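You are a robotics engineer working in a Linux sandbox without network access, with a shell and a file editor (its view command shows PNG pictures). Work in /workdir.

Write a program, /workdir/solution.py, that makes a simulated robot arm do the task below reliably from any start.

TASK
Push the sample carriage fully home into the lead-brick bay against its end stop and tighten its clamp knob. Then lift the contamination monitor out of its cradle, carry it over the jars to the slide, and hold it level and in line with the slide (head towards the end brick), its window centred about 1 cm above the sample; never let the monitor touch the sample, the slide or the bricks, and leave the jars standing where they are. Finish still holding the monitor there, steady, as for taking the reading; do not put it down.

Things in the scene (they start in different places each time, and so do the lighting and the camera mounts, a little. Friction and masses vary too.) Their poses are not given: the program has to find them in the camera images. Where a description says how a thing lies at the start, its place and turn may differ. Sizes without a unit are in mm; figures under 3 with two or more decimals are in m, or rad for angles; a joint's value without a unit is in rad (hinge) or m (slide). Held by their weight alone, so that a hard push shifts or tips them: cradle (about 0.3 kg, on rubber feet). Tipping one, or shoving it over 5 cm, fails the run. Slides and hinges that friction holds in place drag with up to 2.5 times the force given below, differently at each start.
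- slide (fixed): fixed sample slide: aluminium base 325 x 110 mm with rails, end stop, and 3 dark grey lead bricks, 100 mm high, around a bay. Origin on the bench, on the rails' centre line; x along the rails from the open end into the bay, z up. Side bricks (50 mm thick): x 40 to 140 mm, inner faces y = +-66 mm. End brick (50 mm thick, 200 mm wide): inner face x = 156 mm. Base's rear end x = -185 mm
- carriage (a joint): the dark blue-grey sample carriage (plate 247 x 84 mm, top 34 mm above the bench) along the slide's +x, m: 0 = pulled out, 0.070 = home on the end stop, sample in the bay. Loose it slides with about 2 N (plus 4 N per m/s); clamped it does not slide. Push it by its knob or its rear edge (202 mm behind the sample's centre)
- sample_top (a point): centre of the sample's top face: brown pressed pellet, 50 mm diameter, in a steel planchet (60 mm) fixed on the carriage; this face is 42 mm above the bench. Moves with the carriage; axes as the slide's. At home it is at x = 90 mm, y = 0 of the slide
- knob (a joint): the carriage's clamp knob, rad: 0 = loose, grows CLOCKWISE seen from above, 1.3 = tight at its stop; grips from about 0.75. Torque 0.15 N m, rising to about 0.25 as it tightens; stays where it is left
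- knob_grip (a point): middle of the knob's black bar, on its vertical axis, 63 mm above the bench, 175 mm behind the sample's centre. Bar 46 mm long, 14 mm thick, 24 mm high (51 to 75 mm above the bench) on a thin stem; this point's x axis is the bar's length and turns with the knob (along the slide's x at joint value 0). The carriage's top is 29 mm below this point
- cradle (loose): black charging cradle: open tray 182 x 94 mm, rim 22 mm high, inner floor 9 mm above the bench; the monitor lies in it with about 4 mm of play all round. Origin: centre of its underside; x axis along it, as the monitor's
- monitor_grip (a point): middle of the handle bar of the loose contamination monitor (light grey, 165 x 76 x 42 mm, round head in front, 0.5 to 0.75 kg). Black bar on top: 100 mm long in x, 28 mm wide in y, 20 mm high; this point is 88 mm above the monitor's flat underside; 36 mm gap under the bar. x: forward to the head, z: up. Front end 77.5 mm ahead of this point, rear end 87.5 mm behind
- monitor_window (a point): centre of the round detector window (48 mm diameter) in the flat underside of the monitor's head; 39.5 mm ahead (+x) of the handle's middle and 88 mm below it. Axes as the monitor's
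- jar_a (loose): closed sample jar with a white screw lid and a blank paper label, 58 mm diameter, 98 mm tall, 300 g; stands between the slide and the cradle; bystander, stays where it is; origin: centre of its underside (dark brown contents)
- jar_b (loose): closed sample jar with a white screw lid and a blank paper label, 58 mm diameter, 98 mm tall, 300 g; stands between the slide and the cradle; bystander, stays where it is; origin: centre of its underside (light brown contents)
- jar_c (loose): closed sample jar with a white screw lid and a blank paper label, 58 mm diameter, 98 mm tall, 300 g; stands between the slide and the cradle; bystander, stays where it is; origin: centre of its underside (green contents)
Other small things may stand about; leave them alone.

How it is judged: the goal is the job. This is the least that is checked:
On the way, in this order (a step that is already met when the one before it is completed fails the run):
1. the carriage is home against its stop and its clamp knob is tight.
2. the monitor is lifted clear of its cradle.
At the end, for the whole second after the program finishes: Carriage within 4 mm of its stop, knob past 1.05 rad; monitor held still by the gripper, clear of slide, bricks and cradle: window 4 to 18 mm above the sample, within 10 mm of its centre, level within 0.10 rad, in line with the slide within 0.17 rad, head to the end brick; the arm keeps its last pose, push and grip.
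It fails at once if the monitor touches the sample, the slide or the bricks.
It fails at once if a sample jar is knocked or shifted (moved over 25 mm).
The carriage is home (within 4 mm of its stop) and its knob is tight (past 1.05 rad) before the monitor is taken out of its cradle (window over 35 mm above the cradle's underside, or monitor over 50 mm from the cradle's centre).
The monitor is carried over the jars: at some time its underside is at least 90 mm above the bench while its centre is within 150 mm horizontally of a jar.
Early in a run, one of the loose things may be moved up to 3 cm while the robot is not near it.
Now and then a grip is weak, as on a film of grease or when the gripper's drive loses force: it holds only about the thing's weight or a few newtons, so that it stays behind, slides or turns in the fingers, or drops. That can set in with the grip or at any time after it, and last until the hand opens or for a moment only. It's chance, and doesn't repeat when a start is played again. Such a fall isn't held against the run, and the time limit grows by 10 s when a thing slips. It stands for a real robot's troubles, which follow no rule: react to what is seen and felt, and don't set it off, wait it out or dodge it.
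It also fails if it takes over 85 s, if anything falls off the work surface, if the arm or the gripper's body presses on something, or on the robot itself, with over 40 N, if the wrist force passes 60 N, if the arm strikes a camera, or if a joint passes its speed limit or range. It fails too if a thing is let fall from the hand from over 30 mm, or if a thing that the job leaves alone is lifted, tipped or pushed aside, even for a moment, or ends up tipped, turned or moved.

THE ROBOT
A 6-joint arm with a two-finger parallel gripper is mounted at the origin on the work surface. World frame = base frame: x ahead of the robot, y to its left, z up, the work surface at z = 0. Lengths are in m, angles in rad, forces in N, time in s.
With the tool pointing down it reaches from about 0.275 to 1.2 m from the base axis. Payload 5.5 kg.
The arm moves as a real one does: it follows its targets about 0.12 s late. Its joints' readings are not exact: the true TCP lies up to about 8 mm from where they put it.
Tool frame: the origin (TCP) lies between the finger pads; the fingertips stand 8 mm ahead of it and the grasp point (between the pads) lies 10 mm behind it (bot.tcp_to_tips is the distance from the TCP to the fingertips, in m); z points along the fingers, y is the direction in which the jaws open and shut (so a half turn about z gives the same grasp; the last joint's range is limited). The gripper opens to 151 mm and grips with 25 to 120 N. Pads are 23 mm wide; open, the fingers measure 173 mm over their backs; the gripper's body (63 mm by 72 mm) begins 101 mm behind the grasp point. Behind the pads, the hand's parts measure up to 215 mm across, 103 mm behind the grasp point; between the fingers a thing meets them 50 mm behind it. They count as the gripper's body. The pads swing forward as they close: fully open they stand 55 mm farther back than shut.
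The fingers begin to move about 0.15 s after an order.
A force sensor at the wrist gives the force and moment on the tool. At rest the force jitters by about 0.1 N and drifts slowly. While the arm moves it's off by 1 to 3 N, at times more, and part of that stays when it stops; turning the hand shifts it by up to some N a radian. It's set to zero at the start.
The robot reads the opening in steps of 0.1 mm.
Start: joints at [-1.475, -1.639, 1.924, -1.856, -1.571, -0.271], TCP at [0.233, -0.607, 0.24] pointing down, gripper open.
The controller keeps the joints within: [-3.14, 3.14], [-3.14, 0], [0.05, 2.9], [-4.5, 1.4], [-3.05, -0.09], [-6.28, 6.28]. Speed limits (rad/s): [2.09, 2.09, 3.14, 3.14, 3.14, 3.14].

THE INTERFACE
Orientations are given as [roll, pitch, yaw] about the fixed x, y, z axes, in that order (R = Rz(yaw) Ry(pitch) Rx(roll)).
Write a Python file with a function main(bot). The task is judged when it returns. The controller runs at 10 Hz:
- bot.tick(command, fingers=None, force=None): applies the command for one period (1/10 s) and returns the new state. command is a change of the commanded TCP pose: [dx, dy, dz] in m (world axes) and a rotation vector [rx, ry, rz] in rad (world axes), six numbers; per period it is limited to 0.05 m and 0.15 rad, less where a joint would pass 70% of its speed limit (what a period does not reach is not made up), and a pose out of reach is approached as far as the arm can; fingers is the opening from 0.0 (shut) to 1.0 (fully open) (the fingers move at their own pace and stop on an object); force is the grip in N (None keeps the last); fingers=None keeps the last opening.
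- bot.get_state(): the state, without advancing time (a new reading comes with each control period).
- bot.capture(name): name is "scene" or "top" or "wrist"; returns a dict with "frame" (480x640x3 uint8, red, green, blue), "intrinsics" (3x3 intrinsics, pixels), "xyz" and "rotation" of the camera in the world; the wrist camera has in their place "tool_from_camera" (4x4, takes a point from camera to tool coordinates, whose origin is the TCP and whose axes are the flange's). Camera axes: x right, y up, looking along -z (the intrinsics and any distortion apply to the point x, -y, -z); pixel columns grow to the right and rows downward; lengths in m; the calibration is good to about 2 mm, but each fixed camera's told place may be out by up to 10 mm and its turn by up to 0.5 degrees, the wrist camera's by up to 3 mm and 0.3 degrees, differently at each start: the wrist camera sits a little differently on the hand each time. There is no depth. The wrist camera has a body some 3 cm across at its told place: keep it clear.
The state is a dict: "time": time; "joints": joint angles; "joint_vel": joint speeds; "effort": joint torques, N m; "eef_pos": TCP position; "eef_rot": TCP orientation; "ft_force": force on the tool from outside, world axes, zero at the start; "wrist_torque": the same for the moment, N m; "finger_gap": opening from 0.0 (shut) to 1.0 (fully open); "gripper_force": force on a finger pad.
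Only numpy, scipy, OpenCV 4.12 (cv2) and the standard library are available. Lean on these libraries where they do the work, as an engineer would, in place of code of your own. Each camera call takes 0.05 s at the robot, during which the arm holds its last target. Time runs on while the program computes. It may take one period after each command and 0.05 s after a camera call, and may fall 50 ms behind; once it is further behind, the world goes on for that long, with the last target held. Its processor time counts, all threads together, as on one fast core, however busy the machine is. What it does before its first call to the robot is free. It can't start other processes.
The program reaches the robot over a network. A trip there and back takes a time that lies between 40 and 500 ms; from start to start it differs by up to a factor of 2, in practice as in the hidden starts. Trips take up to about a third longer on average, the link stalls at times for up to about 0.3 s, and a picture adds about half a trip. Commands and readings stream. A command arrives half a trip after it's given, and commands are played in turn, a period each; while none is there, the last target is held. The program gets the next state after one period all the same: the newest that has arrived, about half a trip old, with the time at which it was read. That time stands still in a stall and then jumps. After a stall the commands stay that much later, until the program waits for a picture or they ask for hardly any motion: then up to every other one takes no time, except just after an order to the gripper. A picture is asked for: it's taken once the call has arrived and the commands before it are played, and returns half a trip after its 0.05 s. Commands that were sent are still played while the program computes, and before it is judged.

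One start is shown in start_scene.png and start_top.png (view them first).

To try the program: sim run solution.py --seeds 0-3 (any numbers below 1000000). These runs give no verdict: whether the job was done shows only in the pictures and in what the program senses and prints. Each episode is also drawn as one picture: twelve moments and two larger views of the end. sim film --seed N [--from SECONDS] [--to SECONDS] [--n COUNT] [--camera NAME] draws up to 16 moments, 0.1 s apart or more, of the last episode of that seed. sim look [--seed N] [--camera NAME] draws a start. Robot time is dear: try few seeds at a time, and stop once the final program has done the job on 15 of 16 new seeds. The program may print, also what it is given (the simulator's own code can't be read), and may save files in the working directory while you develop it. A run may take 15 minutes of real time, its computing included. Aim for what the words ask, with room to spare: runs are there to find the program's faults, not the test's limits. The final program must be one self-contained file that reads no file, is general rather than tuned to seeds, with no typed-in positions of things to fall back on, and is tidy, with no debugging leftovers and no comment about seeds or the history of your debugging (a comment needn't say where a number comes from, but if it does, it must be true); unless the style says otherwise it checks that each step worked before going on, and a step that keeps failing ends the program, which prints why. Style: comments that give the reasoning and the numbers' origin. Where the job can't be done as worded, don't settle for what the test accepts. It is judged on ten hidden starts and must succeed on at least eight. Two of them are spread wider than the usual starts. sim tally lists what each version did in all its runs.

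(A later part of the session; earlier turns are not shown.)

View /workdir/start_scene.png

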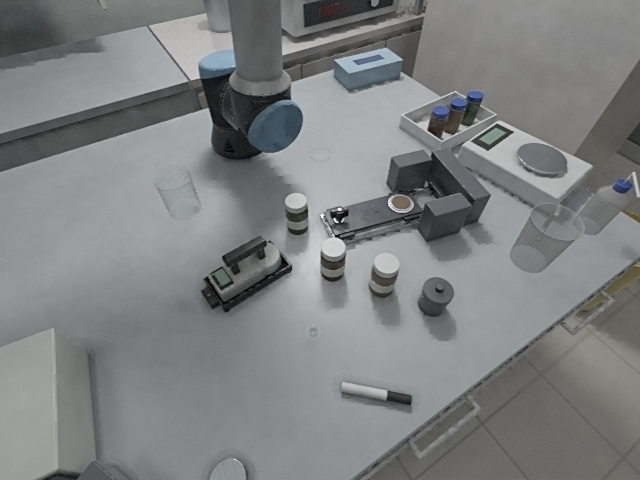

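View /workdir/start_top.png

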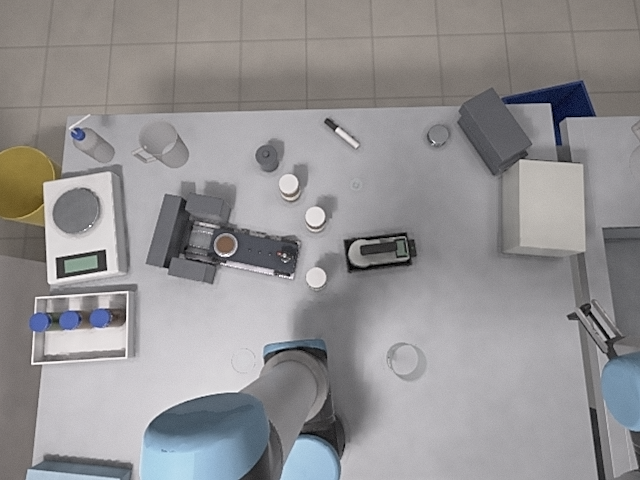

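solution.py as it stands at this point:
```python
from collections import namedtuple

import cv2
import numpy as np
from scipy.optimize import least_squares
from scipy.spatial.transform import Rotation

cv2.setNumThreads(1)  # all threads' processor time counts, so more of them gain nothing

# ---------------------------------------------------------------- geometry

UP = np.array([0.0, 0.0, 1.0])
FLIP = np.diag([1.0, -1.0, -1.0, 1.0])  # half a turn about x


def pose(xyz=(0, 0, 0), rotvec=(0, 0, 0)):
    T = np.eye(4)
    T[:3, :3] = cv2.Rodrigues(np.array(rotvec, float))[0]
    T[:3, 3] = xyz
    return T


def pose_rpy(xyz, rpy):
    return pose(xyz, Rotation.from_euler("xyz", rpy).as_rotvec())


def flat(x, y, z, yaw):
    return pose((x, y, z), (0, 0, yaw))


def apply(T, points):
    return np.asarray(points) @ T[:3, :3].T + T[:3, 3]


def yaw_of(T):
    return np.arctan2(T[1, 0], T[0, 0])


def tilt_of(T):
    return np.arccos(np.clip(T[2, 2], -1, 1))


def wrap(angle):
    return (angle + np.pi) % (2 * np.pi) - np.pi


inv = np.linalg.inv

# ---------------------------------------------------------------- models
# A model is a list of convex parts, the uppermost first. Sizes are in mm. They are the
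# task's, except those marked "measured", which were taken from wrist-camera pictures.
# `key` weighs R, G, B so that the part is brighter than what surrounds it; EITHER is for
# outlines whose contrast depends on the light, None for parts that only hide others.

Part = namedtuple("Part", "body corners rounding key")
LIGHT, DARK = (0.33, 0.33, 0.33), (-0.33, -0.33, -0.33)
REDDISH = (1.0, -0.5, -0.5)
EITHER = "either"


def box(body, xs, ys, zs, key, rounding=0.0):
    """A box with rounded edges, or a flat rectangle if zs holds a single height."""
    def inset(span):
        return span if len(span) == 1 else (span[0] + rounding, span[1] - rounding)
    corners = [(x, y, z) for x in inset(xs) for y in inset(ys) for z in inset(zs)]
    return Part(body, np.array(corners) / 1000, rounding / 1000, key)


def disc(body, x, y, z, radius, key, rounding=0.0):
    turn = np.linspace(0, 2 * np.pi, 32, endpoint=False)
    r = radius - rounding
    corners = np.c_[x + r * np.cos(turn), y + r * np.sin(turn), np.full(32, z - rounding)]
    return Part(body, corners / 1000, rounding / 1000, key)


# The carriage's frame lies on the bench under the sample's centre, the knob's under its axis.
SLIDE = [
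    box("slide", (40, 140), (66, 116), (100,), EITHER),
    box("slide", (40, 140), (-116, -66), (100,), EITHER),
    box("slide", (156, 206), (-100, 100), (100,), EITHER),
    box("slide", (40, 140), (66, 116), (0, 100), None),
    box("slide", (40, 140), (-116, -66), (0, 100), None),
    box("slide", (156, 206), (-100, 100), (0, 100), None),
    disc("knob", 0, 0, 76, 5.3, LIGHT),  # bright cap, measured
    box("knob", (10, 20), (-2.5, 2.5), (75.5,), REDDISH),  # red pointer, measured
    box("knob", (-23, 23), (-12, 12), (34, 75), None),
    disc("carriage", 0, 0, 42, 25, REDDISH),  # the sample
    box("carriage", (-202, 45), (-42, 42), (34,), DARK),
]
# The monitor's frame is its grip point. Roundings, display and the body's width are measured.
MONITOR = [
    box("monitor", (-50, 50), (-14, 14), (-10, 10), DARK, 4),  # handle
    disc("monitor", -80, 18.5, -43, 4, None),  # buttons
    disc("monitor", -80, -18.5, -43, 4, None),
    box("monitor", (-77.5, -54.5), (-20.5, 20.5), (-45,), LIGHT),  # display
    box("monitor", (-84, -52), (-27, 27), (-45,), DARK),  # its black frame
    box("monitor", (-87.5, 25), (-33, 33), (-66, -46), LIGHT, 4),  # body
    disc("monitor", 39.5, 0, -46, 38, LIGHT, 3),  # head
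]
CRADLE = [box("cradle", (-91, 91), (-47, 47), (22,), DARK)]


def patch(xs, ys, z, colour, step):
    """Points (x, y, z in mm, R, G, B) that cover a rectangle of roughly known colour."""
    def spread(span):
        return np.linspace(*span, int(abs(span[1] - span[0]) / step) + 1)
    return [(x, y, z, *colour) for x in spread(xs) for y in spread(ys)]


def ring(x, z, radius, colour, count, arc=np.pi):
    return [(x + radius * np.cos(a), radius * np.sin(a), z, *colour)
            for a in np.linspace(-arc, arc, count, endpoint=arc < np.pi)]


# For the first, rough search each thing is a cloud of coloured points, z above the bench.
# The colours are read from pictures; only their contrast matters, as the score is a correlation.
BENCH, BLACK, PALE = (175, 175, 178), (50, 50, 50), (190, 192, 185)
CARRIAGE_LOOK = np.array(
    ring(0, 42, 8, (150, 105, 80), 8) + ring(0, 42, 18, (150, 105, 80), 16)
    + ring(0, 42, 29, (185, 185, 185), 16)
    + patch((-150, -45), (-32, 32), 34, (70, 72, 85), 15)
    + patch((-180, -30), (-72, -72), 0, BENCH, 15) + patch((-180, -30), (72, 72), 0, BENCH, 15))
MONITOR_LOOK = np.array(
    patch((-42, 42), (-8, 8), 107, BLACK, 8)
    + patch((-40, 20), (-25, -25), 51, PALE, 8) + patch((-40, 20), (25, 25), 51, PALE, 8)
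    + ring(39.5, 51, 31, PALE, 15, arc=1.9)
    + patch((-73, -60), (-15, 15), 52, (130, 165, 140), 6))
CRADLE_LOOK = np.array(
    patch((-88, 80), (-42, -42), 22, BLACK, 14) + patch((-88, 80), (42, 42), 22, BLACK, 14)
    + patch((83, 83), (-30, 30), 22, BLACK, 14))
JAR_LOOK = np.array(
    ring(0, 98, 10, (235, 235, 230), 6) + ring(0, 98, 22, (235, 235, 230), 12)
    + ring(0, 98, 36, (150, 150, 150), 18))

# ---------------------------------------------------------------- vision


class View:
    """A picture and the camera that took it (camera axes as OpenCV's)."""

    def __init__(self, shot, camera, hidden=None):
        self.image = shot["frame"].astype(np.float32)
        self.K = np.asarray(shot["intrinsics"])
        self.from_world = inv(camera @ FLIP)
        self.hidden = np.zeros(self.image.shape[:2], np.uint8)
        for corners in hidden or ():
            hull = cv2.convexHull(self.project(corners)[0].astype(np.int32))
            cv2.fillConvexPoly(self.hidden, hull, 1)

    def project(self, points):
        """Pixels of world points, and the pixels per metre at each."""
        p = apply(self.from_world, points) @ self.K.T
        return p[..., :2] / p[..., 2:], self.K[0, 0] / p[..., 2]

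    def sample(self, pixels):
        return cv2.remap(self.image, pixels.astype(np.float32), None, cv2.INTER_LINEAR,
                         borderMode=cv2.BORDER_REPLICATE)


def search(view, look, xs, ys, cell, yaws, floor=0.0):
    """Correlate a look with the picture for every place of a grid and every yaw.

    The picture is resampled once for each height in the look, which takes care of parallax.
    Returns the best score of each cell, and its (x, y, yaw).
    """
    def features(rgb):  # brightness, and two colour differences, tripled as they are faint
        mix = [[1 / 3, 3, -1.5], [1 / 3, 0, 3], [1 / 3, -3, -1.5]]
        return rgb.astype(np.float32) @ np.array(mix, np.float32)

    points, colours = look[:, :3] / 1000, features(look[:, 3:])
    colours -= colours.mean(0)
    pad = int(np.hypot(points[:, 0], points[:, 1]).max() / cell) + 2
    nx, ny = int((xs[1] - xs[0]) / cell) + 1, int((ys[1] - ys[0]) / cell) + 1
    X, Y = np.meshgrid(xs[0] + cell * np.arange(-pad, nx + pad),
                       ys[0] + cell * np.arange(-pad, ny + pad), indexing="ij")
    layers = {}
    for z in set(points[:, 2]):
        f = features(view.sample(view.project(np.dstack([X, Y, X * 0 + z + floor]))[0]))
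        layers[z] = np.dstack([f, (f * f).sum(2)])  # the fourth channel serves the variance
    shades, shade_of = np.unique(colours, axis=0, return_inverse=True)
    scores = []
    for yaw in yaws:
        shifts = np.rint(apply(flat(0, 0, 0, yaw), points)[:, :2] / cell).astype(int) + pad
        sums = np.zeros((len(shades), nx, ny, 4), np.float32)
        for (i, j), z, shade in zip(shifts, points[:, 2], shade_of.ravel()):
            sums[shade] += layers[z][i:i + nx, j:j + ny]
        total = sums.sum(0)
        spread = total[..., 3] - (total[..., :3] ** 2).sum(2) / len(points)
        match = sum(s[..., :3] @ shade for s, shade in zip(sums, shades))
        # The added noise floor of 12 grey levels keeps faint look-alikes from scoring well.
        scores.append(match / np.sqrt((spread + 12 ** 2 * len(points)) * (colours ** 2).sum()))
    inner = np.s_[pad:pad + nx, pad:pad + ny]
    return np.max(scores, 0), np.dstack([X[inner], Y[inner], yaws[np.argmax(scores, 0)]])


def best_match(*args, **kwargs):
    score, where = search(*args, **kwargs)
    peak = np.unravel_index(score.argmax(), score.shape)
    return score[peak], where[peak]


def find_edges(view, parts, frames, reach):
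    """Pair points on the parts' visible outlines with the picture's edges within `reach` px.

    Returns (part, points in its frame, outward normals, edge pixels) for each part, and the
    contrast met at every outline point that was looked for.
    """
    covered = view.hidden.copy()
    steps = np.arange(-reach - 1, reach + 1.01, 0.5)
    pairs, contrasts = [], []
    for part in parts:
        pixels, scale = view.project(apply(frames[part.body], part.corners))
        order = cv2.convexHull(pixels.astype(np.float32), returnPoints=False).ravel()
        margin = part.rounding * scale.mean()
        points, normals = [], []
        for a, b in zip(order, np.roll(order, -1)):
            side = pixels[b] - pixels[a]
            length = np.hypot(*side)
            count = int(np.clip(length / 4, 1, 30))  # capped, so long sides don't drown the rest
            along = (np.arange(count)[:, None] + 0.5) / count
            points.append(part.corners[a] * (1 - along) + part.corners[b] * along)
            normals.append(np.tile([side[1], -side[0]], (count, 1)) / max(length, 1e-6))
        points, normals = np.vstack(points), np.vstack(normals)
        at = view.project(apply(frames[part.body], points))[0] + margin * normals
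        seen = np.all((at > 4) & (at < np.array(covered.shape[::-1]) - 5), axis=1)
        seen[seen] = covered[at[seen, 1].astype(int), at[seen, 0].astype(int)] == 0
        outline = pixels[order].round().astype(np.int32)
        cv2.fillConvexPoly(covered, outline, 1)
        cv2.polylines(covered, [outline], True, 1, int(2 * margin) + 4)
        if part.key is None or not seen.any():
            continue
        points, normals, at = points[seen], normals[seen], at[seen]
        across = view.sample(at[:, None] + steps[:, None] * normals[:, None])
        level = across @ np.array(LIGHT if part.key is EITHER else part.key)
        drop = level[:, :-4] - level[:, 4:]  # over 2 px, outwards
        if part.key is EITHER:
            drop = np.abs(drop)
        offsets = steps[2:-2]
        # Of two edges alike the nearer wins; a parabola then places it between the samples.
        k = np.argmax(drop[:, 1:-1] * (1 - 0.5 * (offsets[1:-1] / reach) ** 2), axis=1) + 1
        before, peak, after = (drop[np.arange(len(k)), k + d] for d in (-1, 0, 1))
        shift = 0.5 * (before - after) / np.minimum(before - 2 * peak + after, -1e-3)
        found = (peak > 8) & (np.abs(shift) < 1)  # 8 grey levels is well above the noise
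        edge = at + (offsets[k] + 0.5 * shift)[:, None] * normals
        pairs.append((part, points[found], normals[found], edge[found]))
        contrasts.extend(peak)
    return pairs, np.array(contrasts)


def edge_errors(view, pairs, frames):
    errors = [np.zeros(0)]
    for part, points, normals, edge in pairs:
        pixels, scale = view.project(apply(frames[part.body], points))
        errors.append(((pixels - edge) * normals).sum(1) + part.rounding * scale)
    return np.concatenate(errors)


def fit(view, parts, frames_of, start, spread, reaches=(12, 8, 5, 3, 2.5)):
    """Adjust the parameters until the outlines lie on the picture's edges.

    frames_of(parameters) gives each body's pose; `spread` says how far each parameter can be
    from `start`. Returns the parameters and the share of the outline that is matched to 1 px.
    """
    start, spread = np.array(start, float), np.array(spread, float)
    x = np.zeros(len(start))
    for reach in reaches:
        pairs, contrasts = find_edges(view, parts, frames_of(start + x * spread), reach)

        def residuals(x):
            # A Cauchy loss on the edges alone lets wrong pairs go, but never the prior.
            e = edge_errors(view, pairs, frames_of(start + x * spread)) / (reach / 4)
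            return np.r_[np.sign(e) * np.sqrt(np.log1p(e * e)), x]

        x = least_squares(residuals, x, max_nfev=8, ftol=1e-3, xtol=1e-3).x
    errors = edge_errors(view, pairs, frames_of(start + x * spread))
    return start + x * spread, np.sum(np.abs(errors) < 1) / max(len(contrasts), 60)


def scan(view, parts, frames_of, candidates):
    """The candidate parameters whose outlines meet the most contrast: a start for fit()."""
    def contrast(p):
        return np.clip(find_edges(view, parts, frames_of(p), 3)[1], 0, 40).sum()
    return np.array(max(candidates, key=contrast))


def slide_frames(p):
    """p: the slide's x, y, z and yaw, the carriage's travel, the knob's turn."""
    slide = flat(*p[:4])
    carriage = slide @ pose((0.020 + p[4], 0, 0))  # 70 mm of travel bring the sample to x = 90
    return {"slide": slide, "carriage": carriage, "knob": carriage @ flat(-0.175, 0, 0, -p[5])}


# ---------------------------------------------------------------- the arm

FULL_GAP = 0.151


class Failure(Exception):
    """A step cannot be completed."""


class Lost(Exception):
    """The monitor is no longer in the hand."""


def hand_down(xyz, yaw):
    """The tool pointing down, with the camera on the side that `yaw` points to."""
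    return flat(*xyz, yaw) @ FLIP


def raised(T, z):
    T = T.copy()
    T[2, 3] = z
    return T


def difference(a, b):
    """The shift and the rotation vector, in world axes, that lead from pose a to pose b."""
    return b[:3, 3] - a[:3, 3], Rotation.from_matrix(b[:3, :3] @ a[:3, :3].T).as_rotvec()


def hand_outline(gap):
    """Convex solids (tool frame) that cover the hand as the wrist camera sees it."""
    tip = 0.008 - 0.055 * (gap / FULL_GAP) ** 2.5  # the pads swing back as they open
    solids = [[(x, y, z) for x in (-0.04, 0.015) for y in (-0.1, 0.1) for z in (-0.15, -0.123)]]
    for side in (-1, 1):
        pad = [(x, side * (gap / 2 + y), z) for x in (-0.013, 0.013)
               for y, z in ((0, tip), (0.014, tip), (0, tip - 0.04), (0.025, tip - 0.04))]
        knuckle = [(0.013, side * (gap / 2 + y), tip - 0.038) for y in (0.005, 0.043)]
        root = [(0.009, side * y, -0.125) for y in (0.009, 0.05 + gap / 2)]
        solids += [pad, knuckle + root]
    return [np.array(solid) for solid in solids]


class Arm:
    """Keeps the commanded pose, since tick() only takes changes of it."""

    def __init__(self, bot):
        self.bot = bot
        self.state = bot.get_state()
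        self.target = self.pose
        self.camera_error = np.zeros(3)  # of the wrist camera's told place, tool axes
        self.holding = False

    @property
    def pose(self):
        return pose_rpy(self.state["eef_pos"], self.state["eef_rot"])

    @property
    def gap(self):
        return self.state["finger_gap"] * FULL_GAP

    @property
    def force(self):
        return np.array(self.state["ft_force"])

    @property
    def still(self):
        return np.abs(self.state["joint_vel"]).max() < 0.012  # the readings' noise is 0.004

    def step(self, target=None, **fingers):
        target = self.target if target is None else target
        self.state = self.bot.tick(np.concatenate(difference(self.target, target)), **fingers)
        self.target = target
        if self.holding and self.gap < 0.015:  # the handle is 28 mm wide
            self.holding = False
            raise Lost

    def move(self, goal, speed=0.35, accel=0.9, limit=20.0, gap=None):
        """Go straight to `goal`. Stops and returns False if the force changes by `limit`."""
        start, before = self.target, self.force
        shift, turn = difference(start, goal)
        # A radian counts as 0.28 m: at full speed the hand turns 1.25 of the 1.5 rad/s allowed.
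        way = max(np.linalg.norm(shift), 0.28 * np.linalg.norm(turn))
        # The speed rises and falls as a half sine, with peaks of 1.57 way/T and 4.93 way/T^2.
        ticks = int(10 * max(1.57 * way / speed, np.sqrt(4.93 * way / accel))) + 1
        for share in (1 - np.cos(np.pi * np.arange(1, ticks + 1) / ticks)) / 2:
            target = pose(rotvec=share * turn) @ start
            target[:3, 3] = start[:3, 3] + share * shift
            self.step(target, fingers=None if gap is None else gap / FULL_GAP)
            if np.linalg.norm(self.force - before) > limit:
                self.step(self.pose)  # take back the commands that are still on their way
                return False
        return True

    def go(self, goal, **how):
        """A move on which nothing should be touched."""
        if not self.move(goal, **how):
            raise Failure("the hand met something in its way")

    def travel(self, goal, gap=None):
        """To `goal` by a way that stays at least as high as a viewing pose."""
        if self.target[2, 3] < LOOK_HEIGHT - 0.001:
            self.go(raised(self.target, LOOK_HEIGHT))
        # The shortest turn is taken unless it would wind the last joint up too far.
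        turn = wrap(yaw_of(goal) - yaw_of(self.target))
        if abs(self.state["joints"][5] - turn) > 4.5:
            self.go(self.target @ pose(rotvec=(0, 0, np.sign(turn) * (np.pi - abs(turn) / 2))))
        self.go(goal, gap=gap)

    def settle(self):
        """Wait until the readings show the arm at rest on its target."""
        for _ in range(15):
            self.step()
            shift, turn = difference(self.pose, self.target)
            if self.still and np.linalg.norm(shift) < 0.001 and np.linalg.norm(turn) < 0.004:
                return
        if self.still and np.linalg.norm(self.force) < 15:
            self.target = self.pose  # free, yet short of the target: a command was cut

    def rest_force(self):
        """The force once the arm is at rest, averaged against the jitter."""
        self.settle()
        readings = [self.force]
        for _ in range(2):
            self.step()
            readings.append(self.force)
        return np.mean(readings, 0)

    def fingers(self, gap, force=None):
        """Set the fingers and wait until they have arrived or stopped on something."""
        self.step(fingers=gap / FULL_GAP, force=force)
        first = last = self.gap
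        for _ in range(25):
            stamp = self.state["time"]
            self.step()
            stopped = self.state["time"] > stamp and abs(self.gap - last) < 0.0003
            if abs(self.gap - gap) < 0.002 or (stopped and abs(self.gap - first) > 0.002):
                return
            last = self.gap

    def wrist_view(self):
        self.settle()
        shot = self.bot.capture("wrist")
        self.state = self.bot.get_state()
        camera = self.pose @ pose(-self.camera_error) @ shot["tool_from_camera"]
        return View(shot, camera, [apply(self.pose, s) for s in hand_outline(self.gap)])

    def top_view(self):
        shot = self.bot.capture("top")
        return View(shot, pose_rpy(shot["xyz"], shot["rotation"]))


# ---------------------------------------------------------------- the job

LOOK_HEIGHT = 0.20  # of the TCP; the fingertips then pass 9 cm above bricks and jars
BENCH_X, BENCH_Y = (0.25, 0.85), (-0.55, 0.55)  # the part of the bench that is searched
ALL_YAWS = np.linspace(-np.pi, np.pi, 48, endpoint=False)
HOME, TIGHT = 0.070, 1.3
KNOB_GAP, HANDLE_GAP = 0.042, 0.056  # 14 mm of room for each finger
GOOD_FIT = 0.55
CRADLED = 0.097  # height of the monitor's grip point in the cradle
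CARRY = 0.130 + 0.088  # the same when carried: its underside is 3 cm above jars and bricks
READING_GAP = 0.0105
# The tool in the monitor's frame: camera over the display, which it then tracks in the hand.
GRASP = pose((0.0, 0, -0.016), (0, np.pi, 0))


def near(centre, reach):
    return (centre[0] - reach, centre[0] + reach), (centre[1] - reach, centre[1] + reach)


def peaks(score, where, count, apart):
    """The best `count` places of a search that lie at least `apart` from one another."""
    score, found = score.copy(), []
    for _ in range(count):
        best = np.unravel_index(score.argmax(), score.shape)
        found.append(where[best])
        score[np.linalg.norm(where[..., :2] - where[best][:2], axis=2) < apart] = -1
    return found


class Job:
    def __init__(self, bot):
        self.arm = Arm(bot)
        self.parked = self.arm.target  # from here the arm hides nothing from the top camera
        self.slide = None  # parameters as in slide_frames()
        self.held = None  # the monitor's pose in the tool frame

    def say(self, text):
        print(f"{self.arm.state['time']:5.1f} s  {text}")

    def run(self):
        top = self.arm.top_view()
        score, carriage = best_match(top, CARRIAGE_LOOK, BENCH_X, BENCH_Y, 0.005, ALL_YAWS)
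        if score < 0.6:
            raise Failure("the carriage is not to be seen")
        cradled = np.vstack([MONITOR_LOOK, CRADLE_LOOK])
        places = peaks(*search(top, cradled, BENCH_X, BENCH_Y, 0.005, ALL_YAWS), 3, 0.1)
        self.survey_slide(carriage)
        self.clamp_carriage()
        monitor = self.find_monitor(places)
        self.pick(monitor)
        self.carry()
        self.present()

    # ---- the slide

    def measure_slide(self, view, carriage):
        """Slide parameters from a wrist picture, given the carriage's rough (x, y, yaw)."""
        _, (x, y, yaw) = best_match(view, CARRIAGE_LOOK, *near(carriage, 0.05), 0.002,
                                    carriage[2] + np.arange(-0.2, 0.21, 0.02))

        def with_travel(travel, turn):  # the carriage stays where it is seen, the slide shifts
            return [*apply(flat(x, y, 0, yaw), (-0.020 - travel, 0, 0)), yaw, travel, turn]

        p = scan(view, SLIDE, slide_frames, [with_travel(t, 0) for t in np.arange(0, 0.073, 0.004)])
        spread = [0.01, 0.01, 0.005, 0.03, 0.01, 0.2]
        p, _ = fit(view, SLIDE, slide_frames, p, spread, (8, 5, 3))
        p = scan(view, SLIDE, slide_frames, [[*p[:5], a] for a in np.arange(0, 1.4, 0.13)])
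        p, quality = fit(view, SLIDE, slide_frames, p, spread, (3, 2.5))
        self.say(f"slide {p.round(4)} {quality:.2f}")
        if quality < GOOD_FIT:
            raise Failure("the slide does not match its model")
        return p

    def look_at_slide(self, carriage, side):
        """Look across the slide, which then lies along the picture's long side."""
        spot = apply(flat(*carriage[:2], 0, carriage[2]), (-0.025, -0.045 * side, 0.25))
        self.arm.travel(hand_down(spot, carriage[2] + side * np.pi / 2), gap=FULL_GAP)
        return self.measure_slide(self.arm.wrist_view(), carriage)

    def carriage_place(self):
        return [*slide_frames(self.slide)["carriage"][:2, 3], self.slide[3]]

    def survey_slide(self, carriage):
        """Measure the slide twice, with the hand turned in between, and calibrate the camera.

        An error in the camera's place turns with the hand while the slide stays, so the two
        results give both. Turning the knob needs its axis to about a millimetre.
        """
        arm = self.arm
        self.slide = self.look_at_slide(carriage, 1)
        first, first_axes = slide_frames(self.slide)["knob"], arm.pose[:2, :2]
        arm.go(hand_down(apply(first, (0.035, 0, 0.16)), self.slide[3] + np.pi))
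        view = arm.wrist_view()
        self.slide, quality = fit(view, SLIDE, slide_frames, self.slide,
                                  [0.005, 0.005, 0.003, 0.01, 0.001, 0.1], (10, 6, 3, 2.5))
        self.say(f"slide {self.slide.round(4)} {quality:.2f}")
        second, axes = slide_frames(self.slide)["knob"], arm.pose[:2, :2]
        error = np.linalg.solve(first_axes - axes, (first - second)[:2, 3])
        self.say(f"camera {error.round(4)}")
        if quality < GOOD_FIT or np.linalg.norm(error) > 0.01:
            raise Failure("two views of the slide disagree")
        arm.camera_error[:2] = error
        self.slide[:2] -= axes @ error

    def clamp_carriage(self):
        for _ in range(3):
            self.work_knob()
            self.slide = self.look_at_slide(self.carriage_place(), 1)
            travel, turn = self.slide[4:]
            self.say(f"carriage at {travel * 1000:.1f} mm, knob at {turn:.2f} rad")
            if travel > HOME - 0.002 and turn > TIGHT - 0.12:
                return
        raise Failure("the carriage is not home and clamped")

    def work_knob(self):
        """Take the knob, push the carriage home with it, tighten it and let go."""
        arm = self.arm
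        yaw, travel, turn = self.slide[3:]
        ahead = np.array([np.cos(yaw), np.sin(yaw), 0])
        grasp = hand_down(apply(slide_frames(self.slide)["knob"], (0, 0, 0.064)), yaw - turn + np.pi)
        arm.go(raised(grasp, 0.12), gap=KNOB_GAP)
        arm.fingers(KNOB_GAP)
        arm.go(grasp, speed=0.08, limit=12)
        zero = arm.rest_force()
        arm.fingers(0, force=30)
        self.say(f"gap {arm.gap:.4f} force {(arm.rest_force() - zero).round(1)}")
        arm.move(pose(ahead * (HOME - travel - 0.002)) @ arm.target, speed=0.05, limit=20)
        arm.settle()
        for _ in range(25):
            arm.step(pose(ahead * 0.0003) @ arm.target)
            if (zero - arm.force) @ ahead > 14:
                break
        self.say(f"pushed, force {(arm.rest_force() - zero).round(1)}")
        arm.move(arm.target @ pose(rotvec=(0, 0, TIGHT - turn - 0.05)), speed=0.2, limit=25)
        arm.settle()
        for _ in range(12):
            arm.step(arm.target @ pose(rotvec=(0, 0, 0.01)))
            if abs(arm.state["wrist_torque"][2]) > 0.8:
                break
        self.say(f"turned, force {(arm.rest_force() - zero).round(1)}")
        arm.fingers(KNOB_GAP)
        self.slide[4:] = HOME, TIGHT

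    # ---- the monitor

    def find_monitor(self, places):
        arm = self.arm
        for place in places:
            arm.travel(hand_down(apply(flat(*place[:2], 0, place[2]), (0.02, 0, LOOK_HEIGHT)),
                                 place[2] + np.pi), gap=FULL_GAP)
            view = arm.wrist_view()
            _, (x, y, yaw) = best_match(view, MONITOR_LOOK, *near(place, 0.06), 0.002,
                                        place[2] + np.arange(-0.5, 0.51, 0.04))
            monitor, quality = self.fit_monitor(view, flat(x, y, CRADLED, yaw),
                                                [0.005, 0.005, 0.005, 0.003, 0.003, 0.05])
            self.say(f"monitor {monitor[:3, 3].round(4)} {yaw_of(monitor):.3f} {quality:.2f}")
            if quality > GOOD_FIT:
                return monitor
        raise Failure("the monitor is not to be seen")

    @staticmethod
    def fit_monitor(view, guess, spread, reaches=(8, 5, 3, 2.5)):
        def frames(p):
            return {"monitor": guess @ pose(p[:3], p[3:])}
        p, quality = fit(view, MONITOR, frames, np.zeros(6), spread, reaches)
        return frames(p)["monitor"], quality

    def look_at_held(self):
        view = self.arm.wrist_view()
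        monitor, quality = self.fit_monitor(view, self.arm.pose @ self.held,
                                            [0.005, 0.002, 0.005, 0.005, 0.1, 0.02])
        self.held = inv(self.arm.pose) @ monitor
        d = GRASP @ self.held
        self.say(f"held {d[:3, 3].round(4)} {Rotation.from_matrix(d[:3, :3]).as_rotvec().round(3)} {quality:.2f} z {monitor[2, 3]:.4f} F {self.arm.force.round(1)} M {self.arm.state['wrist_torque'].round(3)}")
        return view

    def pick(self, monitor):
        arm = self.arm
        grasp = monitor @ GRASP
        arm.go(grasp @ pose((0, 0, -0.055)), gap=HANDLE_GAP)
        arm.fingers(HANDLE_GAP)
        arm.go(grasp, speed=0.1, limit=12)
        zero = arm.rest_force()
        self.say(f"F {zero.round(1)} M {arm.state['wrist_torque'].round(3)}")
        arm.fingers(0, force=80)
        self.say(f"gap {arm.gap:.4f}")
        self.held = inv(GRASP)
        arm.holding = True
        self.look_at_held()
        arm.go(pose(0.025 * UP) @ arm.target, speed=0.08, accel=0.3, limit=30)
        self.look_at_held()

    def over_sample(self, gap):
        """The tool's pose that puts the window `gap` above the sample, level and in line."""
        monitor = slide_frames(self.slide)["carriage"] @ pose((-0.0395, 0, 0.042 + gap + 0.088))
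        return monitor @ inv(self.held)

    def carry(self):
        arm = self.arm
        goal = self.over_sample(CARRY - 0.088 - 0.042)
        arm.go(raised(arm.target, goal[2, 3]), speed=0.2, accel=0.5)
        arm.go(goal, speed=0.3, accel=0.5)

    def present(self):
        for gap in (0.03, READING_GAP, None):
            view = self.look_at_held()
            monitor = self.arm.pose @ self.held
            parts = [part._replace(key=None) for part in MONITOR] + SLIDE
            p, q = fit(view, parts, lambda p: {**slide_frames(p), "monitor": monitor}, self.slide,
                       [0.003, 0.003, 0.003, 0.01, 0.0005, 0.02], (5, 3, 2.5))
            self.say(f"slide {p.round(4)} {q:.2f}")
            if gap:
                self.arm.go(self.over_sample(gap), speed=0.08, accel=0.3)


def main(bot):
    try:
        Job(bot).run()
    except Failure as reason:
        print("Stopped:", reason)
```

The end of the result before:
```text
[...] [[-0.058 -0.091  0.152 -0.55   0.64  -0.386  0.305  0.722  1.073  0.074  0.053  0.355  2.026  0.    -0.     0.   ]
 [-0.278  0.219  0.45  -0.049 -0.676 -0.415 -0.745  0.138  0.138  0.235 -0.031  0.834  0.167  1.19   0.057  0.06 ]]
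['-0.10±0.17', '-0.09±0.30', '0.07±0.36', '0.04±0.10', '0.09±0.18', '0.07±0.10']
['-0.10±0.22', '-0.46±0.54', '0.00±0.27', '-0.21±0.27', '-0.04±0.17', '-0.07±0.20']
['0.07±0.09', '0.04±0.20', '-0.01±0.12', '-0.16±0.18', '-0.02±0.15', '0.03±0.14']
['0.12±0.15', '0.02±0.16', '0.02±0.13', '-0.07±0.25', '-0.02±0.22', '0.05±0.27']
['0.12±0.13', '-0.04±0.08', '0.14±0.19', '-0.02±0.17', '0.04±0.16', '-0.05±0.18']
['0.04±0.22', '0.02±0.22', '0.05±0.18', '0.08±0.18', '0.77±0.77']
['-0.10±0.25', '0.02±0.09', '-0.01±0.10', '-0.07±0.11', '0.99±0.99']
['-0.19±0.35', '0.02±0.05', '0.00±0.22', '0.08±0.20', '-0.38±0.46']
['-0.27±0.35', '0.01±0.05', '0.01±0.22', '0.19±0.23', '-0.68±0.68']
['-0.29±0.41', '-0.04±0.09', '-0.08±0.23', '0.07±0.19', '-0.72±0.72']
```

```bash
cd /workdir; python3 - <<'E'
s=open('vis.py').read()
a=s.index("# The monitor's frame is its grip point."); b=s.index("def patch")
s=s[:a]+'''# The monitor's frame is its grip point. Its outlines are measured: the task's sizes, adjusted
# by a joint fit to ten pictures.
DISPLAY = box("monitor", (-75.9, -53.5), (-20.3, 20.3), (-42.6,), LIGHT)
MONITOR = [
    box("monitor", (-50, 50), (-13.7, 13.7), (-10, 10), DARK, 6),  # handle
    disc("monitor", -79, 18.5, -41, 4, None),  # buttons
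    disc("monitor", -79, -18.5, -41, 4, None),
    DISPLAY,
    box("monitor", (-82.8, -51.1), (-26.9, 26.9), (-42.6,), DARK),  # the display's black frame
    box("monitor", (-88.1, 25), (-33.4, 33.4), (-81, -46), LIGHT, 7.5),  # body
    disc("monitor", 39.3, 0, -46, 38.1, LIGHT, 4),  # head
]
CRADLE = [box("cradle", (-91, 91), (-47, 47), (22,), DARK)]


'''+s[b:]
s=s.replace('patch((-40, 20), (-25, -25), 51, PALE, 8) + patch((-40, 20), (25, 25), 51, PALE, 8)','patch((-44, 20), (-28, -28), 50, PALE, 8) + patch((-44, 20), (28, 28), 50, PALE, 8)').replace("ring(39.5, 51, 31, PALE","ring(39.5, 50, 33, PALE").replace("patch((-73, -60), (-15, 15), 52, (130, 165, 140), 6))","patch((-72, -60), (-16, 16), 54, (130, 165, 140), 6))")
open('vis.py','w').write(s)

s=open('ctl.py').read()
s=s.replace("root = [(0.009, side * y, -0.125) for y in (0.009, 0.05 + gap / 2)]","root = [(0.009, side * y, -0.125 + gap / 20) for y in (0.009, 0.05 + gap / 2)]\n        root += [(0.009, side * 0.009, -0.125)]")
s=s.replace('''class Lost(Exception):''','''class Slipped(Exception):
    """The monitor has moved in the fingers and has to be taken afresh."""


class Lost(Exception):''')
s=s.replace('''        self.holding = False

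    @property
    def pose''','''        self.holding = False
        self.fresh = True  # false while the link stalls and the last reading is repeated

    @property
    def pose''')
s=s.replace('''        self.state = self.bot.tick(np.concatenate(difference(self.target, target)), **fingers)
        self.target = target
''','''        state = self.bot.tick(np.concatenate(difference(self.target, target)), **fingers)
        self.fresh = state["time"] > self.state["time"]
        self.state, self.target = state, target
''')
s=s.replace('''            stamp = self.state["time"]
            self.step()
            stopped = self.state["time"] > stamp and''','''            self.step()
            stopped = self.fresh and''')
s=s.replace('''    def move(self, goal''','''    def comply(self, wanted, shift=(0, 0, 0), twist=0.0, axes=np.eye(3), **fingers):
        """One period of motion that also gives way to any force other than `wanted`.

        Holding the knob, the arm is as stiff as 25 N/mm (measured). At 0.007 mm per newton each
        period removes a sixth of the excess, which stays stable with 0.7 s of delay.
        """
        excess = self.force - wanted
        if np.linalg.norm(excess) > 40:
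            raise Failure("the hand is jammed")
        excess -= np.clip(excess, -1.5, 1.5)  # the sensor is off by about this much
        give = np.clip(7e-6 * axes @ excess, -0.0003, 0.0003) * self.fresh
        self.step(pose(give + shift) @ self.target @ pose(rotvec=(0, 0, twist)), **fingers)

    def move(self, goal''')
a=s.index("    def run(self):"); b=s.index("    # ---- the slide")
s=s[:a]+'''    def run(self):
        top = self.arm.top_view()
        score, carriage = best_match(top, CARRIAGE_LOOK, BENCH_X, BENCH_Y, 0.005, ALL_YAWS)
        if score < 0.6:  # the carriage scores over 0.8, anything else under 0.55
            raise Failure("the carriage is not to be seen")
        cradled = np.vstack([MONITOR_LOOK, CRADLE_LOOK])
        places = peaks(*search(top, cradled, BENCH_X, BENCH_Y, 0.005, ALL_YAWS), 3, 0.1)
        self.survey_slide(carriage)
        self.clamp_carriage()
        monitor = self.find_monitor(places)
        jars = self.find_jars(top, monitor)
        for _ in range(4):
            try:
                try:
                    self.pick(monitor)
                    self.carry(jars)
                    return self.present()
                except Slipped as how:
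                    self.say(f"the monitor {how}: putting it back for a new grip")
                    self.put_back(monitor)
            except Lost:
                self.say("the monitor has left the fingers: looking for it")
            monitor = self.find_again()
        raise Failure("the monitor keeps slipping from the fingers")

'''+s[b:]
a=s.index("    def clamp_carriage(self):")
s=s[:a]+'''    def clamp_carriage(self):
        for _ in range(3):
            self.work_knob()
            self.slide = self.look_at_slide(self.carriage_place(), 1)
            travel, turn = self.slide[4:]
            self.say(f"carriage at {travel * 1000:.1f} mm, knob at {turn:.2f} rad")
            if travel > HOME - HOME_SLACK and turn > TIGHT - 0.12:
                return
        raise Failure("the carriage is not home and clamped after three tries")

    def work_knob(self):
        """Take the knob, push the carriage home with it, tighten it and let go."""
        arm = self.arm
        yaw, travel, turn = self.slide[3:]
        ahead = np.array([np.cos(yaw), np.sin(yaw), 0])
        # The fingertips end 5 mm above the bar's lower edge.
        grasp = hand_down(apply(slide_frames(self.slide)["knob"], (0, 0, 0.064)), yaw - turn + np.pi)
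        arm.go(raised(grasp, 0.12), gap=KNOB_GAP)
        arm.fingers(KNOB_GAP)
        arm.go(grasp, speed=0.1, limit=12, gap=0.026)
        free = arm.rest_force()
        if self.close_on_knob(free):
            if travel < HOME - HOME_SLACK and turn > 0.55:  # clamped short of home, or nearly
                turn = self.twist(free, turn, 0.3)
            if self.push_home(free, ahead, HOME - travel):
                # Leaning on the stop keeps the carriage home until the clamp bites.
                self.tighten(free - 9 * ahead, turn)
        arm.fingers(KNOB_GAP)
        self.slide[4] = HOME

    def close_on_knob(self, free):
        """Close slowly, pausing for the hand to centre itself whenever one pad touches first."""
        arm, gap = self.arm, 0.021
        for _ in range(50):
            if np.linalg.norm(arm.force - free) < 5:
                if gap < 0.009:
                    break
                gap -= 0.001
            arm.comply(free, fingers=max(gap, 0) / FULL_GAP, force=25)
        for _ in range(3):
            arm.comply(free, fingers=0.0)
        return 0.010 < arm.gap < 0.017  # the bar is 14 mm thick

    def push_home(self, free, ahead, way):
        """Push to just short of the stop, then creep until it is felt. True if it is."""
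        arm = self.arm
        across = np.eye(3) - np.outer(ahead, ahead)

        def resistance():  # the loose carriage drags with 6 N at most
            return (free - arm.force) @ ahead

        way = max(way - 0.0025, 0)
        ticks = int(way / 0.0035) + 3
        for share in np.diff(1 - np.cos(np.linspace(0, np.pi, ticks + 1))) / 2:
            arm.comply(free, share * way * ahead, axes=across)
            if resistance() > 15:
                return False
        for _ in range(25):
            arm.comply(free, 0.0004 * ahead * arm.fresh, axes=across)
            if resistance() > 10:
                return True
        return False  # the pads are sliding along the bar

    def twist(self, wanted, turn, goal):
        """Turn the gripped knob from one angle to another; the tool's +z turns it clockwise."""
        for _ in range(100):
            if abs(goal - turn) < 1e-6:
                break
            strained = np.linalg.norm(self.arm.force - wanted) > 12
            step = np.clip(goal - turn, -0.06, 0.06) * (0.2 if strained else 1)
            self.arm.comply(wanted, twist=step)
            turn += step
        return turn

    def tighten(self, wanted, turn):
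        """Turn to just short of the knob's stop, then slowly until the torque shows the stop."""
        arm = self.arm
        turn = self.twist(wanted, turn, max(turn, TIGHT - 0.05))
        for _ in range(3):
            arm.comply(wanted)
        running = arm.state["wrist_torque"][2]
        while turn < TIGHT + 0.08 and arm.state["wrist_torque"][2] < running + 0.2:
            arm.comply(wanted, twist=0.012)
            turn += 0.012
        self.say(f"DBG tight {turn:.3f} torque {running:.2f} {arm.state['wrist_torque'][2]:.2f} F {(arm.force-wanted).round(1)}")

    # ---- finding the monitor

    @staticmethod
    def fit_monitor(view, guess, spread, reaches=(8, 5, 3, 2.5)):
        """`spread` is for shifts along, and turns about, the monitor's own axes."""
        def frames(p):
            return {"monitor": guess @ pose(p[:3], p[3:])}
        p, quality = fit(view, MONITOR, frames, np.zeros(6), spread, reaches)
        return frames(p)["monitor"], quality

    def spot_monitor(self, place, reach, tilt):
        """Look down at `place` for the monitor: its pose, or None. `tilt` is the lean to allow."""
        spot = apply(flat(*place[:2], 0, place[2]), (0.02, 0, LOOK_HEIGHT + reach / 2 - 0.03))
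        self.arm.travel(hand_down(spot, place[2] + np.pi), gap=FULL_GAP)
        view = self.arm.wrist_view()
        for rough in peaks(*search(view, MONITOR_LOOK, *near(place, reach), 0.004, ALL_YAWS), 4, 0.03):
            _, (x, y, yaw) = best_match(view, MONITOR_LOOK, *near(rough, 0.01), 0.002,
                                        rough[2] + np.arange(-0.15, 0.16, 0.03))
            monitor, quality = self.fit_monitor(view, flat(x, y, CRADLED, yaw),
                                                [0.005, 0.005, 0.01, tilt, tilt, 0.05],
                                                (10, 8, 5, 3, 2.5))
            if quality > GOOD_FIT and tilt_of(monitor) < 0.06:  # it stands flat: rule out any lean
                monitor, quality = self.fit_monitor(view, flat(*monitor[:3, 3], yaw_of(monitor)),
                                                    [0.003, 0.003, 0.005, 1e-4, 1e-4, 0.02], (3, 2.5))
            self.say(f"DBG monitor {monitor[:3, 3].round(4)} {yaw_of(monitor):.3f} {tilt_of(monitor):.3f} {quality:.2f}")
            if quality > GOOD_FIT:
                return monitor
        return None

    def find_monitor(self, places, tilt=0.003):
        """The monitor is measured just before it is taken, as its cradle may have been moved."""
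        for place in places:
            monitor = self.spot_monitor(place, 0.06, tilt)
            if monitor is not None:
                return monitor
        raise Failure("the monitor is not to be seen standing upright")

    def find_again(self):
        """After a slip or a fall: look under the hand first, then over the whole bench."""
        arm = self.arm
        last = arm.pose @ inv(GRASP)
        arm.fingers(HANDLE_GAP)
        monitor = self.spot_monitor([*last[:2, 3], yaw_of(last)], 0.14, 0.2)
        if monitor is None:
            arm.travel(self.parked)
            found = search(arm.top_view(), MONITOR_LOOK, BENCH_X, BENCH_Y, 0.005, ALL_YAWS)
            return self.find_monitor(peaks(*found, 4, 0.08), 0.2)
        if np.linalg.norm((monitor - last)[:2, 3]) > 0.04:  # seen from the side: look again
            return self.find_monitor([[*monitor[:2, 3], yaw_of(monitor)]], 0.2)
        return monitor

    def find_jars(self, top, monitor):
        """The white lids between the slide and the cradle."""
        score, where = search(top, JAR_LOOK, *near((self.slide[:2] + monitor[:2, 3]) / 2, 0.25),
                              0.005, np.zeros(1))
        local = apply(inv(slide_frames(self.slide)["slide"]), where * [1, 1, 0])
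        score[(np.abs(local[..., 0]) < 0.21) & (np.abs(local[..., 1]) < 0.08)] = -1  # the bright rails
        score[np.linalg.norm(where[..., :2] - monitor[:2, 3], axis=2) < 0.075] = -1  # its pale head
        return np.array(peaks(score, where, 3, 0.05))[:, :2]

    # ---- handling the monitor

    def pick(self, monitor):
        arm = self.arm
        grasp = monitor @ GRASP
        arm.go(grasp @ pose((0, 0, -0.055)), gap=HANDLE_GAP)
        arm.fingers(HANDLE_GAP)
        arm.go(grasp, speed=0.12, limit=12, gap=0.042)
        empty = arm.rest_force()
        arm.fingers(0, force=GRIP)
        arm.holding = True
        # It still stands as it did, so this picture is the reference for all later ones.
        monitor, quality = self.fit_monitor(arm.wrist_view(), arm.pose @ inv(GRASP),
                                            [0.003, 0.002, 0.002, 0.003, 0.003, 0.02], (5, 3, 2.5))
        self.held = inv(arm.pose) @ monitor
        self.say(f"DBG ref {(GRASP @ self.held)[:3, 3].round(4)} {quality:.2f} z {monitor[2, 3]:.4f} gap {arm.gap:.4f} F {(arm.force - empty).round(1)}")
        if quality < GOOD_FIT or not 0.022 < arm.gap < 0.031:
            self.held = inv(GRASP)
            raise Slipped("does not sit in the fingers as it should")
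        # First only to just above the cradle's rim, from where a fall does no harm.
        arm.go(pose(0.02 * UP) @ arm.target, speed=0.08, accel=0.3, limit=40)
        moved = self.track_held(arm.wrist_view())
        weight = (empty - arm.force)[2]
        if moved or weight < 3:  # it weighs 4.9 N at least
            raise Slipped("did not come up with the hand")
        self.say(f"monitor lifted, weight {weight:.1f} N")

    def track_held(self, view):
        """Update the monitor's pose in the hand; True if it has moved.

        Between the pads it can only slide and pitch. Whether it has is told by the display,
        whose edges are sharp in any light.
        """
        before = self.arm.pose @ self.held
        spread = [0.01, 0.001, 0.01, 0.005, 0.2, 0.01]
        monitor, quality = self.fit_monitor(view, before, spread, (5, 3, 2.5))
        corners = [view.project(apply(T, DISPLAY.corners))[0] for T in (before, monitor)]
        self.say(f"DBG held {np.abs(corners[1] - corners[0]).max():.2f} px {(inv(before) @ monitor)[:3, 3].round(4)} {(inv(before) @ monitor)[0, 2]:.3f} {quality:.2f} gap {self.arm.gap:.4f} {self.arm.state['gripper_force']:.0f}")
        if quality > GOOD_FIT and np.abs(corners[1] - corners[0]).max() < 1.0:
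            return False
        guesses = [before @ pose((0, 0, -drop), (0, pitch, 0))
                   for drop in (0, 0.008, 0.018) for pitch in (0, -0.12, 0.12, -0.3, 0.3)]
        for guess in guesses:
            if quality > 0.85:
                break
            other = self.fit_monitor(view, guess, spread, (14, 9, 5, 3, 2.5))
            monitor, quality = max((monitor, quality), other, key=lambda result: result[1])
        self.say(f"DBG moved {(inv(before) @ monitor)[:3, 3].round(4)} {(inv(before) @ monitor)[0, 2]:.3f} {quality:.2f}")
        if quality < GOOD_FIT:
            raise Slipped("can no longer be made out in the hand")
        self.held = inv(self.arm.pose) @ monitor
        return True

    def put_back(self, monitor):
        """Set the monitor down where it was taken from, feeling for the moment it stands."""
        arm = self.arm
        goal = monitor @ inv(self.held)
        if np.linalg.norm((goal - arm.target)[:2, 3]) > 0.02:
            height = goal[2, 3] + CARRY - monitor[2, 3]
            arm.go(raised(arm.target, max(height, arm.target[2, 3])), **GENTLY)
            arm.go(raised(goal, height), **GENTLY)
            arm.go(pose(0.035 * UP) @ goal, **GENTLY)
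            try:
                self.track_held(arm.wrist_view())
            except Slipped:
                pass  # the last known pose in the hand will have to do
            goal = monitor @ inv(self.held)
            arm.go(pose(0.02 * UP) @ goal, **GENTLY)
        hanging = arm.rest_force()
        if arm.move(pose(0.003 * UP) @ goal, speed=0.02, limit=10):
            for _ in range(15):
                if (arm.force - hanging)[2] > 4:
                    break
                arm.step(pose(-0.0005 * UP) @ arm.target)
        arm.holding = False

    def over_sample(self, gap):
        """The tool's pose that puts the window `gap` above the sample, level and in line."""
        monitor = slide_frames(self.slide)["carriage"] @ pose((-0.0395, 0, 0.042 + gap + 0.088))
        return monitor @ inv(self.held)

    def carry(self, jars):
        arm = self.arm
        goal = self.over_sample(CARRY - 0.088 - 0.042)
        arm.go(raised(arm.target, goal[2, 3]), **GENTLY)
        way = np.linspace(arm.target[:2, 3], goal[:2, 3], 30)
        passing = np.linalg.norm(way[:, None] - jars, axis=2).min(0)
        self.say(f"DBG jars {passing.round(3)}")
        if passing.min() > 0.11:  # the straight way would pass beside the jars, not over them
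            via = arm.target.copy()
            via[:2, 3] = jars[passing.argmin()]
            arm.go(via, **GENTLY)
        arm.go(goal, **GENTLY)

    def present(self):
        """Lower the monitor in stages, measuring it and the slide in one picture at each."""
        arm = self.arm
        stages, slips = [0.030, READING_GAP], 0
        while True:
            view = arm.wrist_view()
            moved = self.track_held(view)
            if moved:
                # A slight shift is made up for by the arm; a second one shows a failing grip.
                slips += 1
                shift = GRASP @ self.held
                self.say(f"the monitor has shifted {shift[:3, 3].round(3)} m, {tilt_of(shift):.2f} rad")
                if slips > 1 or shift[2, 3] < -0.014 or tilt_of(shift) > 0.3:
                    raise Slipped("is working loose")
                stages = stages or [READING_GAP]
            monitor = arm.pose @ self.held
            parts = [part._replace(key=None) for part in MONITOR] + SLIDE
            slide, quality = fit(view, parts, lambda p: {**slide_frames(p), "monitor": monitor},
                                 self.slide, [0.002, 0.002, 0.001, 0.005, 0.0005, 0.02], (4, 3, 2.5))
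            self.say(f"DBG slide {slide.round(4)} {quality:.2f}")
            if quality > GOOD_FIT:
                self.slide = slide
            if not stages:
                break
            arm.go(self.over_sample(stages.pop(0)), speed=0.1, accel=0.4, limit=8)
        seen = inv(slide_frames(self.slide)["carriage"]) @ monitor
        x, y, z = 1000 * apply(seen, (0.0395, 0, -0.088 - 0.042))
        self.say(f"holding the window {z:.1f} mm above the sample, {np.hypot(x, y):.1f} mm off its "
                 f"centre, tilted {tilt_of(seen):.3f} rad, turned {yaw_of(seen):.3f} rad")


def main(bot):
    try:
        Job(bot).run()
    except Failure as reason:
        print("Stopped:", reason)
'''
s=s.replace("READING_GAP = 0.0105\n","READING_GAP = 0.0105\nHOME_SLACK = 0.0025\nGRIP = 80\nGENTLY = dict(speed=0.3, accel=0.6)\n")
s=s.replace('self.say(f"slide {','self.say(f"DBG slide {').replace('self.say(f"camera','self.say(f"DBG camera')
open('ctl.py','w').write(s)
E
cat > mk.sh <<'E'
cat vis.py ctl.py > solution.py; cat solution.py "$@" wrap.py > devrun.py
E
sh mk.sh; sim run devrun.py --seeds 1-3
```

```text
seed 1: ran (43.55 s, 1.12 s of it while the program computed)
  peaks (forces smoothed over 0.04 s; joint_speed as a share of its limit): {'wrist_N': 18.72, 'joint_speed': 0.5}
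  printed:
    log 1
      3.8 s  DBG slide [ 0.586  -0.2437 -0.0019  1.7895  0.0228  0.0838] 0.73
      6.7 s  DBG slide [ 0.5845 -0.2391 -0.      1.7877  0.023   0.0731] 0.81
      6.7 s  DBG camera [-0.0029 -0.0023]
     17.4 s  DBG tight 1.358 torque 0.50 0.78 F [-4.9  2.7  1.9]
     20.4 s  DBG slide [ 0.5828 -0.2422 -0.0023  1.789   0.0692  1.3306] 0.70
     20.4 s  carriage at 69.2 mm, knob at 1.33 rad
     23.7 s  DBG monitor [0.5283 0.3551 0.0971] 1.268 0.000 0.98
     26.8 s  DBG ref [-0.0008  0.      0.0001] 0.98 z 0.0976 gap 0.0256 F [-6.  -0.9 10.2]
     27.9 s  DBG held 5.47 px [-0.0001 -0.0001 -0.0192] -0.003 0.95 gap 0.0234 74
     27.9 s  DBG moved [-0.0001 -0.0001 -0.0192] -0.003 0.95
     27.9 s  the monitor did not come up with the hand: putting it back for a new grip
     31.1 s  DBG monitor [0.5283 0.3547 0.0973] 1.270 0.000 0.97
     34.2 s  DBG ref [-0.0008  0.     -0.0001] 0.98 z 0.0977 gap 0.0256 F [-6.1 -0.9 10.6]
     35.4 s  DBG held 0.22 px [ 0.0001 -0.0001 -0.0001] 0.001 0.94 gap 0.0255 81
     35.4 s  monitor lifted, weight 5.3 N
     36.2 s  DBG jars [0.154 0.011 0.117]
     39.6 s  DBG held 0.17 px [ 0.     -0.     -0.0004] -0.000 0.96 gap 0.0255 81
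     39.6 s  DBG slide [ 0.5833 -0.2413 -0.0026  1.7891  0.068   1.31  ] 0.75
     41.2 s  DBG held 0.19 px [ 0.0001 -0.     -0.0005] -0.000 0.92 gap 0.0255 81
     41.2 s  DBG slide [ 0.5831 -0.2401 -0.0024  1.7884  0.0669  1.2968] 0.78
     42.2 s  DBG held 0.16 px [ 0.     -0.     -0.0005] -0.001 0.96 gap 0.0255 81
     42.2 s  DBG slide [ 0.583  -0.2399 -0.0023  1.7882  0.0665  1.2892] 0.80
     42.2 s  holding the window 9.9 mm above the sample, 0.7 mm off its centre, tilted 0.001 rad, turned 0.000 rad
seed 2: ran (36.82 s, 1.02 s of it while the program computed)
  peaks (forces smoothed over 0.04 s; joint_speed as a share of its limit): {'wrist_N': 15.94, 'joint_speed': 0.53}
  printed:
    log 2
      4.8 s  DBG slide [ 0.4848  0.1869 -0.0028  1.3577  0.0194  0.1205] 0.74
      7.6 s  DBG slide [ 0.4812  0.1899 -0.0018  1.3579  0.0195  0.1102] 0.81
      7.6 s  DBG camera [-0.0031  0.001 ]
     18.0 s  DBG tight 1.358 torque 0.50 0.72 F [-2.1  0.6  2.4]
     21.1 s  DBG slide [ 0.4817  0.1868 -0.0028  1.3569  0.0697  1.3307] 0.70
     21.1 s  carriage at 69.7 mm, knob at 1.33 rad
     24.2 s  DBG monitor [ 0.5403 -0.3351  0.0965] 0.684 0.000 0.97
     27.3 s  DBG ref [ 0.     -0.0005 -0.0001] 0.94 z 0.0968 gap 0.0257 F [-5.6  5.4 13. ]
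     28.2 s  DBG held 0.12 px [-0.0001 -0.0001  0.0001] -0.002 0.95 gap 0.0255 81
     28.2 s  monitor lifted, weight 6.0 N
     29.2 s  DBG jars [0.044 0.124 0.121]
     32.7 s  DBG held 0.24 px [-0.     -0.0002 -0.0002] -0.002 0.81 gap 0.0255 81
     32.7 s  DBG slide [ 0.4822  0.1868 -0.0033  1.3576  0.069   1.3142] 0.68
     34.2 s  DBG held 1.32 px [-0.     -0.0001 -0.0042] -0.001 0.84 gap 0.0249 88
     34.2 s  DBG moved [-0.     -0.0001 -0.0042] -0.001 0.85
     34.2 s  the monitor has shifted [ 0.    -0.001 -0.004] m, 0.00 rad
     34.2 s  DBG slide [ 0.4826  0.1887 -0.0033  1.3577  0.067   1.3148] 0.81
     35.4 s  DBG held 0.17 px [-0.     -0.      0.0001] 0.000 0.95 gap 0.0249 88
     35.4 s  DBG slide [ 0.4826  0.1892 -0.0033  1.3577  0.0664  1.3046] 0.82
     35.4 s  holding the window 10.0 mm above the sample, 0.6 mm off its centre, tilted 0.001 rad, turned 0.000 rad
seed 3: ran (35.93 s, 0.97 s of it while the program computed)
  peaks (forces smoothed over 0.04 s; joint_speed as a share of its limit): {'wrist_N': 23.98, 'joint_speed': 0.54}
  printed:
    log 3
      3.6 s  DBG slide [ 0.4376 -0.1958 -0.0015  1.6056  0.017   0.2152] 0.71
      6.5 s  DBG slide [ 0.4364 -0.1941  0.0006  1.6067  0.0171  0.1917] 0.74
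      6.5 s  DBG camera [-0.0014 -0.0004]
     17.9 s  DBG tight 1.370 torque 0.49 0.76 F [-3.7  3.2  2.6]
     21.0 s  DBG slide [ 0.4367 -0.1952 -0.0024  1.6047  0.0689  1.3394] 0.61
     21.0 s  carriage at 68.9 mm, knob at 1.34 rad
     23.9 s  DBG monitor [0.3974 0.3439 0.0977] 1.354 0.000 0.96
     27.0 s  DBG ref [-0.0007  0.0002  0.0001] 0.95 z 0.0983 gap 0.0256 F [-7.6 -2.3 14.2]
     28.1 s  DBG held 0.24 px [ 0.0001 -0.0001  0.    ] 0.004 0.94 gap 0.0255 81
     28.1 s  monitor lifted, weight 5.4 N
     29.0 s  DBG jars [0.181 0.062 0.143]
     32.1 s  DBG held 0.11 px [-0.0001 -0.     -0.0003] -0.005 0.92 gap 0.0255 81
     32.1 s  DBG slide [ 0.4373 -0.1937 -0.0015  1.6049  0.0674  1.3202] 0.77
     33.5 s  DBG held 0.18 px [-0.0001  0.     -0.0005] -0.004 0.93 gap 0.0255 81
     33.5 s  DBG slide [ 0.4372 -0.1929 -0.0015  1.6054  0.0665  1.3089] 0.86
     34.5 s  DBG held 0.16 px [-0.0001  0.     -0.0004] -0.005 0.94 gap 0.0255 81
     34.5 s  DBG slide [ 0.4372 -0.1928 -0.0015  1.606   0.0663  1.3   ] 0.87
     34.5 s  holding the window 10.0 mm above the sample, 0.8 mm off its centre, tilted 0.001 rad, turned -0.001 rad
seed 1 drawn, picture: /workdir/pics/film_8_1.png
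seed 2 drawn, picture: /workdir/pics/film_8_2.png
seed 3 drawn, picture: /workdir/pics/film_8_3.png
3 run
```

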